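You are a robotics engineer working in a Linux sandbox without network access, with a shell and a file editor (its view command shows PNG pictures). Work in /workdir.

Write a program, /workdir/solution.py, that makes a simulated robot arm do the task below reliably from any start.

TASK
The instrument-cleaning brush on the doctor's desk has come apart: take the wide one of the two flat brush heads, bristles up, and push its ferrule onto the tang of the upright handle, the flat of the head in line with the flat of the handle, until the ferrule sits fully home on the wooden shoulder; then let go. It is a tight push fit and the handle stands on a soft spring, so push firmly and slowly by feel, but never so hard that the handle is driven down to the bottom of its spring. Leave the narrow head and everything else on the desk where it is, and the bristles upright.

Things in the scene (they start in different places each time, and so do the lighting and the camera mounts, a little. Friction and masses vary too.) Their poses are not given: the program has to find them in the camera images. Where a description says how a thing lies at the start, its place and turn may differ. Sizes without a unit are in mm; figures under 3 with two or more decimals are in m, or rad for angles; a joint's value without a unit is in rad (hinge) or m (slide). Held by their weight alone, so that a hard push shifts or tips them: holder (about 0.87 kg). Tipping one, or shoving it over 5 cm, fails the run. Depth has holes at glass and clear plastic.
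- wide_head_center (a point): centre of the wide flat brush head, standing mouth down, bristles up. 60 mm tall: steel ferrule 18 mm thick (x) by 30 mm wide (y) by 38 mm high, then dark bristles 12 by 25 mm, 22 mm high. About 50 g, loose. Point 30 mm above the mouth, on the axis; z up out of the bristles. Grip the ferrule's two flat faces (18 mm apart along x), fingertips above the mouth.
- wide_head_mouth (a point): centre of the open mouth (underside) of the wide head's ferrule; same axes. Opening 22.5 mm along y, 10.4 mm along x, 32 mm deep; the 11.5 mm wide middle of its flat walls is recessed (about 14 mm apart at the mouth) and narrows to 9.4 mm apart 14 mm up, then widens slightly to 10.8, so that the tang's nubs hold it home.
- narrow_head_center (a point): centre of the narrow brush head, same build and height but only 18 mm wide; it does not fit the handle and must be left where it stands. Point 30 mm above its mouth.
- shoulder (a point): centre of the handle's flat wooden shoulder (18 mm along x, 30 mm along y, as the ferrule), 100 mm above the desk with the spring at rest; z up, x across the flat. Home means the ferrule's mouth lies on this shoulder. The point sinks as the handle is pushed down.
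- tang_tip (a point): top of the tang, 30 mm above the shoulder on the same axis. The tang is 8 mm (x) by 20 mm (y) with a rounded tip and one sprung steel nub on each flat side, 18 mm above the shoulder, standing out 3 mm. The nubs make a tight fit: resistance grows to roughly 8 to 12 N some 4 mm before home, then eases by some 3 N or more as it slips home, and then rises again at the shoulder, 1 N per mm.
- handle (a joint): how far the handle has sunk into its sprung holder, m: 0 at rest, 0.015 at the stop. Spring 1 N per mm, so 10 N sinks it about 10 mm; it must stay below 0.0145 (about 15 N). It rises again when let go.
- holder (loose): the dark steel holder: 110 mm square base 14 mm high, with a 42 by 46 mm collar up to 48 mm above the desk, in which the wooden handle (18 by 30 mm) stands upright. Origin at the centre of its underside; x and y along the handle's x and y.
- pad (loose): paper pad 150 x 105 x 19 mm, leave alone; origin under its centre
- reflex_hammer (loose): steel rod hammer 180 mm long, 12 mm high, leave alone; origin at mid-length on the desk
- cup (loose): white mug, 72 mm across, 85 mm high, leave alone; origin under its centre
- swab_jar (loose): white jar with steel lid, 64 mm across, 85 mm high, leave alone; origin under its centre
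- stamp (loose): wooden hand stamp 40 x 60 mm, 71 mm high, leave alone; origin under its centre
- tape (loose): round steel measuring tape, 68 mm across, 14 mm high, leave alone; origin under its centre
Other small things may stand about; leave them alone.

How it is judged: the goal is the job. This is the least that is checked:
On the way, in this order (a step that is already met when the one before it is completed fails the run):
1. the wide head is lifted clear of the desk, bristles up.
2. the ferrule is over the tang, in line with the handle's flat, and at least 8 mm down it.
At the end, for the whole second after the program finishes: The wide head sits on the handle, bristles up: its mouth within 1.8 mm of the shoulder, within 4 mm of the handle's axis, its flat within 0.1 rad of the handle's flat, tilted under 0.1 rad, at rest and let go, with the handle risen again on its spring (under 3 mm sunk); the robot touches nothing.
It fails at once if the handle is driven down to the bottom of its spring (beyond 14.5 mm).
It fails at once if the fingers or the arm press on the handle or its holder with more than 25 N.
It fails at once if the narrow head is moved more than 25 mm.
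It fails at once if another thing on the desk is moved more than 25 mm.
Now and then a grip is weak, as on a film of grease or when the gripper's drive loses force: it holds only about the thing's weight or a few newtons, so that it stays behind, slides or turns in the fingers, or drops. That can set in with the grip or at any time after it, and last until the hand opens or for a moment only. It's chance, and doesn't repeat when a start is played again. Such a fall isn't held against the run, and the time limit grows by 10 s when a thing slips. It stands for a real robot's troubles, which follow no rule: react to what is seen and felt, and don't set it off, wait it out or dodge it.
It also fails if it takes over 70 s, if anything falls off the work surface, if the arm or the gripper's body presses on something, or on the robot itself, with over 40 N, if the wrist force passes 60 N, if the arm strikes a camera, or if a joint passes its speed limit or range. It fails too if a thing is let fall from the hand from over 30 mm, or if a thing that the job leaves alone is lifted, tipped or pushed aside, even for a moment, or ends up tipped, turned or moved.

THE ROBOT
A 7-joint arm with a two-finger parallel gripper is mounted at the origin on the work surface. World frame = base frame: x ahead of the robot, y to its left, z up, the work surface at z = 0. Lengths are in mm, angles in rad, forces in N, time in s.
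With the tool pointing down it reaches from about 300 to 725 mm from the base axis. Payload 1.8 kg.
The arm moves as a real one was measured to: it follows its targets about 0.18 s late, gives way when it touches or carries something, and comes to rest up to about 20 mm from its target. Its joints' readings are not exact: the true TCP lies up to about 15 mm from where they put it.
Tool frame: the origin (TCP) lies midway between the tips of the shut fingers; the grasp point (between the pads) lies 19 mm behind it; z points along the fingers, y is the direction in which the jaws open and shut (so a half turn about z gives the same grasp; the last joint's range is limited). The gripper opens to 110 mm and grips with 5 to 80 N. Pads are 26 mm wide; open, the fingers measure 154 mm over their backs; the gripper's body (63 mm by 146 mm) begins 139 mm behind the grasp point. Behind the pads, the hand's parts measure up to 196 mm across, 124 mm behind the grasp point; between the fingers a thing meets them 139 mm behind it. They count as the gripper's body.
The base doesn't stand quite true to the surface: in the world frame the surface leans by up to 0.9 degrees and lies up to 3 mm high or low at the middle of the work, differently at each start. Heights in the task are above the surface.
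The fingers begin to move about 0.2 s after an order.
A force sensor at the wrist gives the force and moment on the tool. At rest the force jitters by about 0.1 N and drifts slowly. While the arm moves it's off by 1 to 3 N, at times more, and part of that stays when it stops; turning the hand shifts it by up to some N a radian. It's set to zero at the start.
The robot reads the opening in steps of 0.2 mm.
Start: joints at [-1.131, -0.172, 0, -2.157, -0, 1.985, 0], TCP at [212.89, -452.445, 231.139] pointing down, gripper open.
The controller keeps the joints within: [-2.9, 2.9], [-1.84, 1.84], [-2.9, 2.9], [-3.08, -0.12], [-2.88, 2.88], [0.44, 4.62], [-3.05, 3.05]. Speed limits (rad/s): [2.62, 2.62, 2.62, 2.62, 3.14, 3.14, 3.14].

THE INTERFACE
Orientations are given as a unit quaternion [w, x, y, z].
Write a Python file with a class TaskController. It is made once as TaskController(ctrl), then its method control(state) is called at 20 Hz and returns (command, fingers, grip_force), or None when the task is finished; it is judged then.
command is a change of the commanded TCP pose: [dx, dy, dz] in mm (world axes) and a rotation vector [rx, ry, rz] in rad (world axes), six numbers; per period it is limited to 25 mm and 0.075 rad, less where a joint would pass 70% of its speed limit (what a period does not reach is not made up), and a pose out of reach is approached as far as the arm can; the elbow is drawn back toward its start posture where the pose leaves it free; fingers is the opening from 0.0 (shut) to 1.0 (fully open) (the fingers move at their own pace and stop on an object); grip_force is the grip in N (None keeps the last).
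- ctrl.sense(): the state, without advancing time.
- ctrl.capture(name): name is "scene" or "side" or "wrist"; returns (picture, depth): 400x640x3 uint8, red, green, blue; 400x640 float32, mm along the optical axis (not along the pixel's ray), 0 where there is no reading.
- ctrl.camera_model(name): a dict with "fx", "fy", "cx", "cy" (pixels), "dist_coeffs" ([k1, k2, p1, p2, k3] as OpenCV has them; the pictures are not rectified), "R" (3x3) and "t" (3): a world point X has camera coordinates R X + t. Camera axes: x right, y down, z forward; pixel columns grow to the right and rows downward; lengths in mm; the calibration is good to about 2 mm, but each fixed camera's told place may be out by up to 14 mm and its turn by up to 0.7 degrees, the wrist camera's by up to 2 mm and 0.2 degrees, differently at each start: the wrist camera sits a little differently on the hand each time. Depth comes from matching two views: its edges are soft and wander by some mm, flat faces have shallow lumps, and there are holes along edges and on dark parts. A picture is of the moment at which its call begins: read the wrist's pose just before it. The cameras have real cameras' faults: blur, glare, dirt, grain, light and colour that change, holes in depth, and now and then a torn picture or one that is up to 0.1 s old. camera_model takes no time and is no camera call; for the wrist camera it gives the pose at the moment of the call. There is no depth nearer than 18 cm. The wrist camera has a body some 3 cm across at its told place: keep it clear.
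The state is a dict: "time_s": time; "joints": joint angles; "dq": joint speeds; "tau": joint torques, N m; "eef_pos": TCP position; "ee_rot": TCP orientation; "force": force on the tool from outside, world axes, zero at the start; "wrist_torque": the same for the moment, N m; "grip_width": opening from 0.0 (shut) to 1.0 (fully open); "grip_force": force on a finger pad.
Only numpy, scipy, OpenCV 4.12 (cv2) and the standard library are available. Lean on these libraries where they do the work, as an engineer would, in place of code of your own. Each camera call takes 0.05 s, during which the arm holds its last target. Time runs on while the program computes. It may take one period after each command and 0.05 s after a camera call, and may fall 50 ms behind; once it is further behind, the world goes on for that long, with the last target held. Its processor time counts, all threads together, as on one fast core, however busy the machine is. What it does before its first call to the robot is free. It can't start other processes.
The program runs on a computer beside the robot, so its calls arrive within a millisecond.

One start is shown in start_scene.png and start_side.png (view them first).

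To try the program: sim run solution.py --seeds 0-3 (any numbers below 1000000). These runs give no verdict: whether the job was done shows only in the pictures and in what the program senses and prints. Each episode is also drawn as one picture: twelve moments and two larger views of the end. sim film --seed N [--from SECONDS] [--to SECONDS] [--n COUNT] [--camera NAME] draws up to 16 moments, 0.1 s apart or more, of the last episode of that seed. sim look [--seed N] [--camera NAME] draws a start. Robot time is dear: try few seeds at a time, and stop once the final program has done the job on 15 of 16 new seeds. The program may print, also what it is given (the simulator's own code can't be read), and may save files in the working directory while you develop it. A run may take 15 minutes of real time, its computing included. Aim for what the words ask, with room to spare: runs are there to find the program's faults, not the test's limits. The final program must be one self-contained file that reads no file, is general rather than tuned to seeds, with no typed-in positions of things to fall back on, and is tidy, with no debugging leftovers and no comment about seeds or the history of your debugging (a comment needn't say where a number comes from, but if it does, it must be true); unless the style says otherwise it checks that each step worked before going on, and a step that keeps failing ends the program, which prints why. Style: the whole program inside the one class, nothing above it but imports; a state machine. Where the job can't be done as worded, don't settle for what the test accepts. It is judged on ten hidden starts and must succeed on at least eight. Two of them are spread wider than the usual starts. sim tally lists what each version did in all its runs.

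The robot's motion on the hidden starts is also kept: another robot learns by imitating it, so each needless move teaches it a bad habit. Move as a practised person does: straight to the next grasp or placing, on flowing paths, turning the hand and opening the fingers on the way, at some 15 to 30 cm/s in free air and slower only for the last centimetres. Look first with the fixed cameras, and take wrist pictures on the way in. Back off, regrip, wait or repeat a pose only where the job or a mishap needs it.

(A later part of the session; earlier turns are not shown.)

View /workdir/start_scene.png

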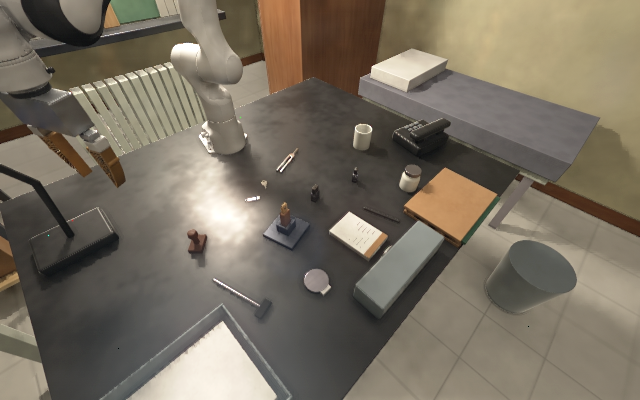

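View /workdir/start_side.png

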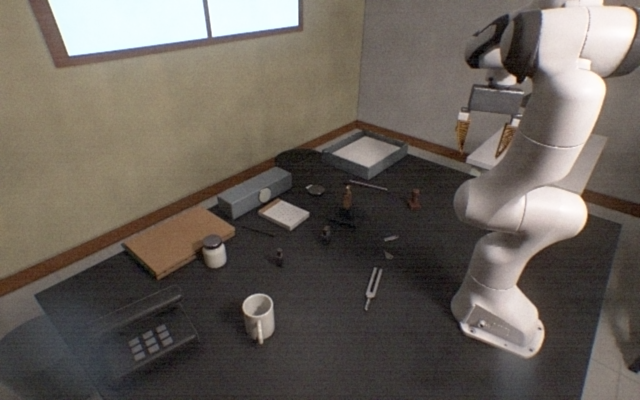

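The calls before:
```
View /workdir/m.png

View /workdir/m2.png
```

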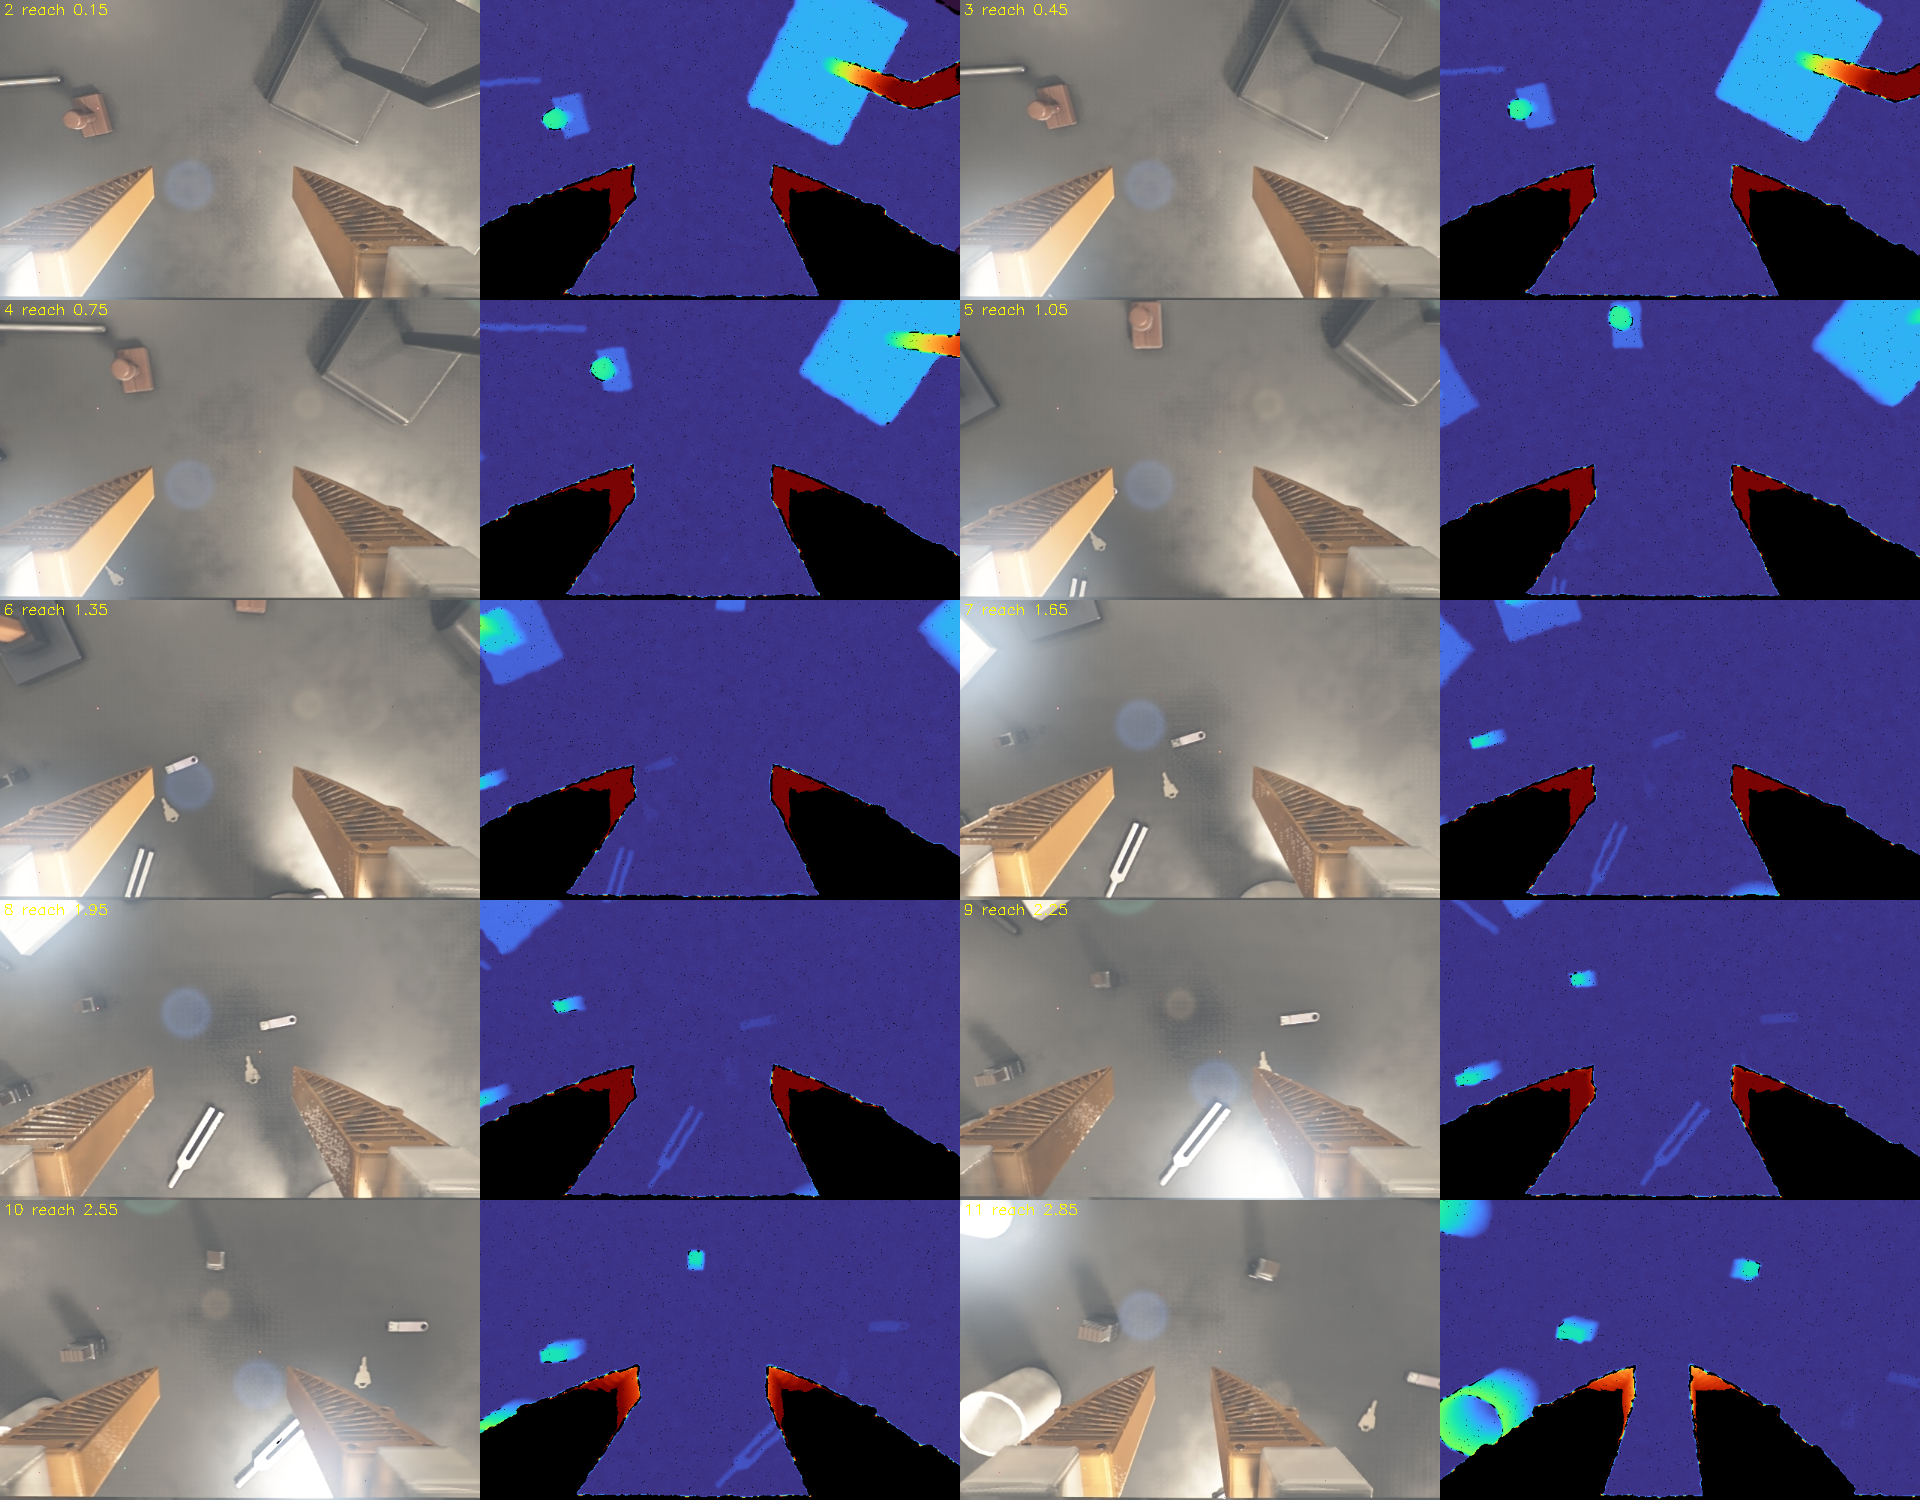

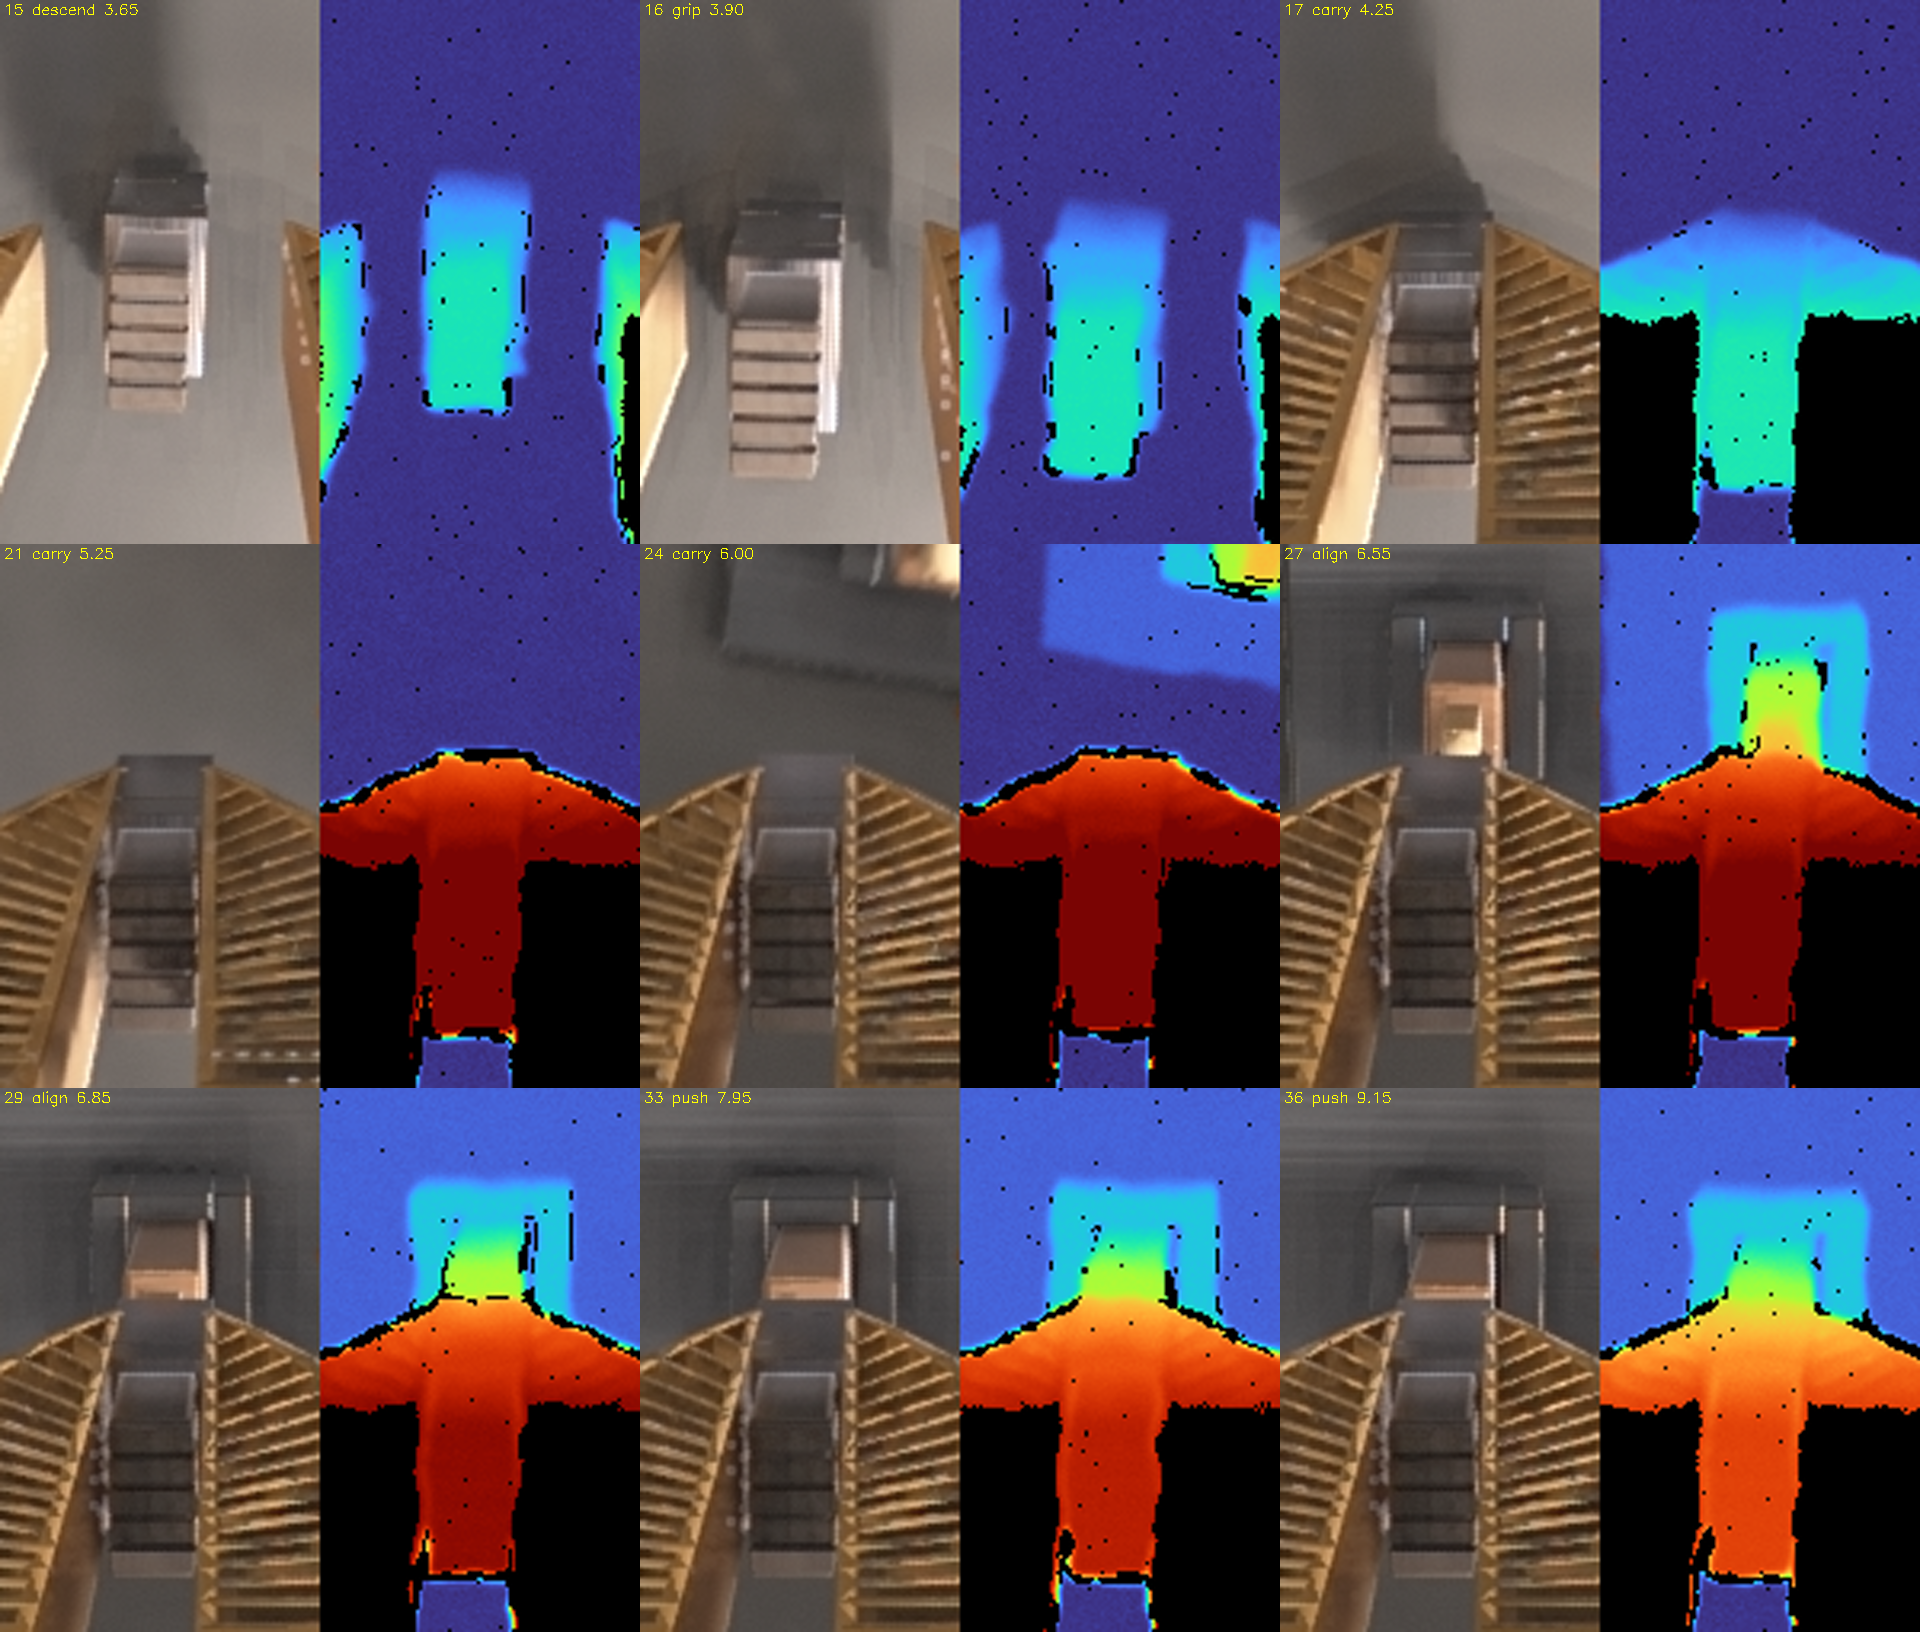

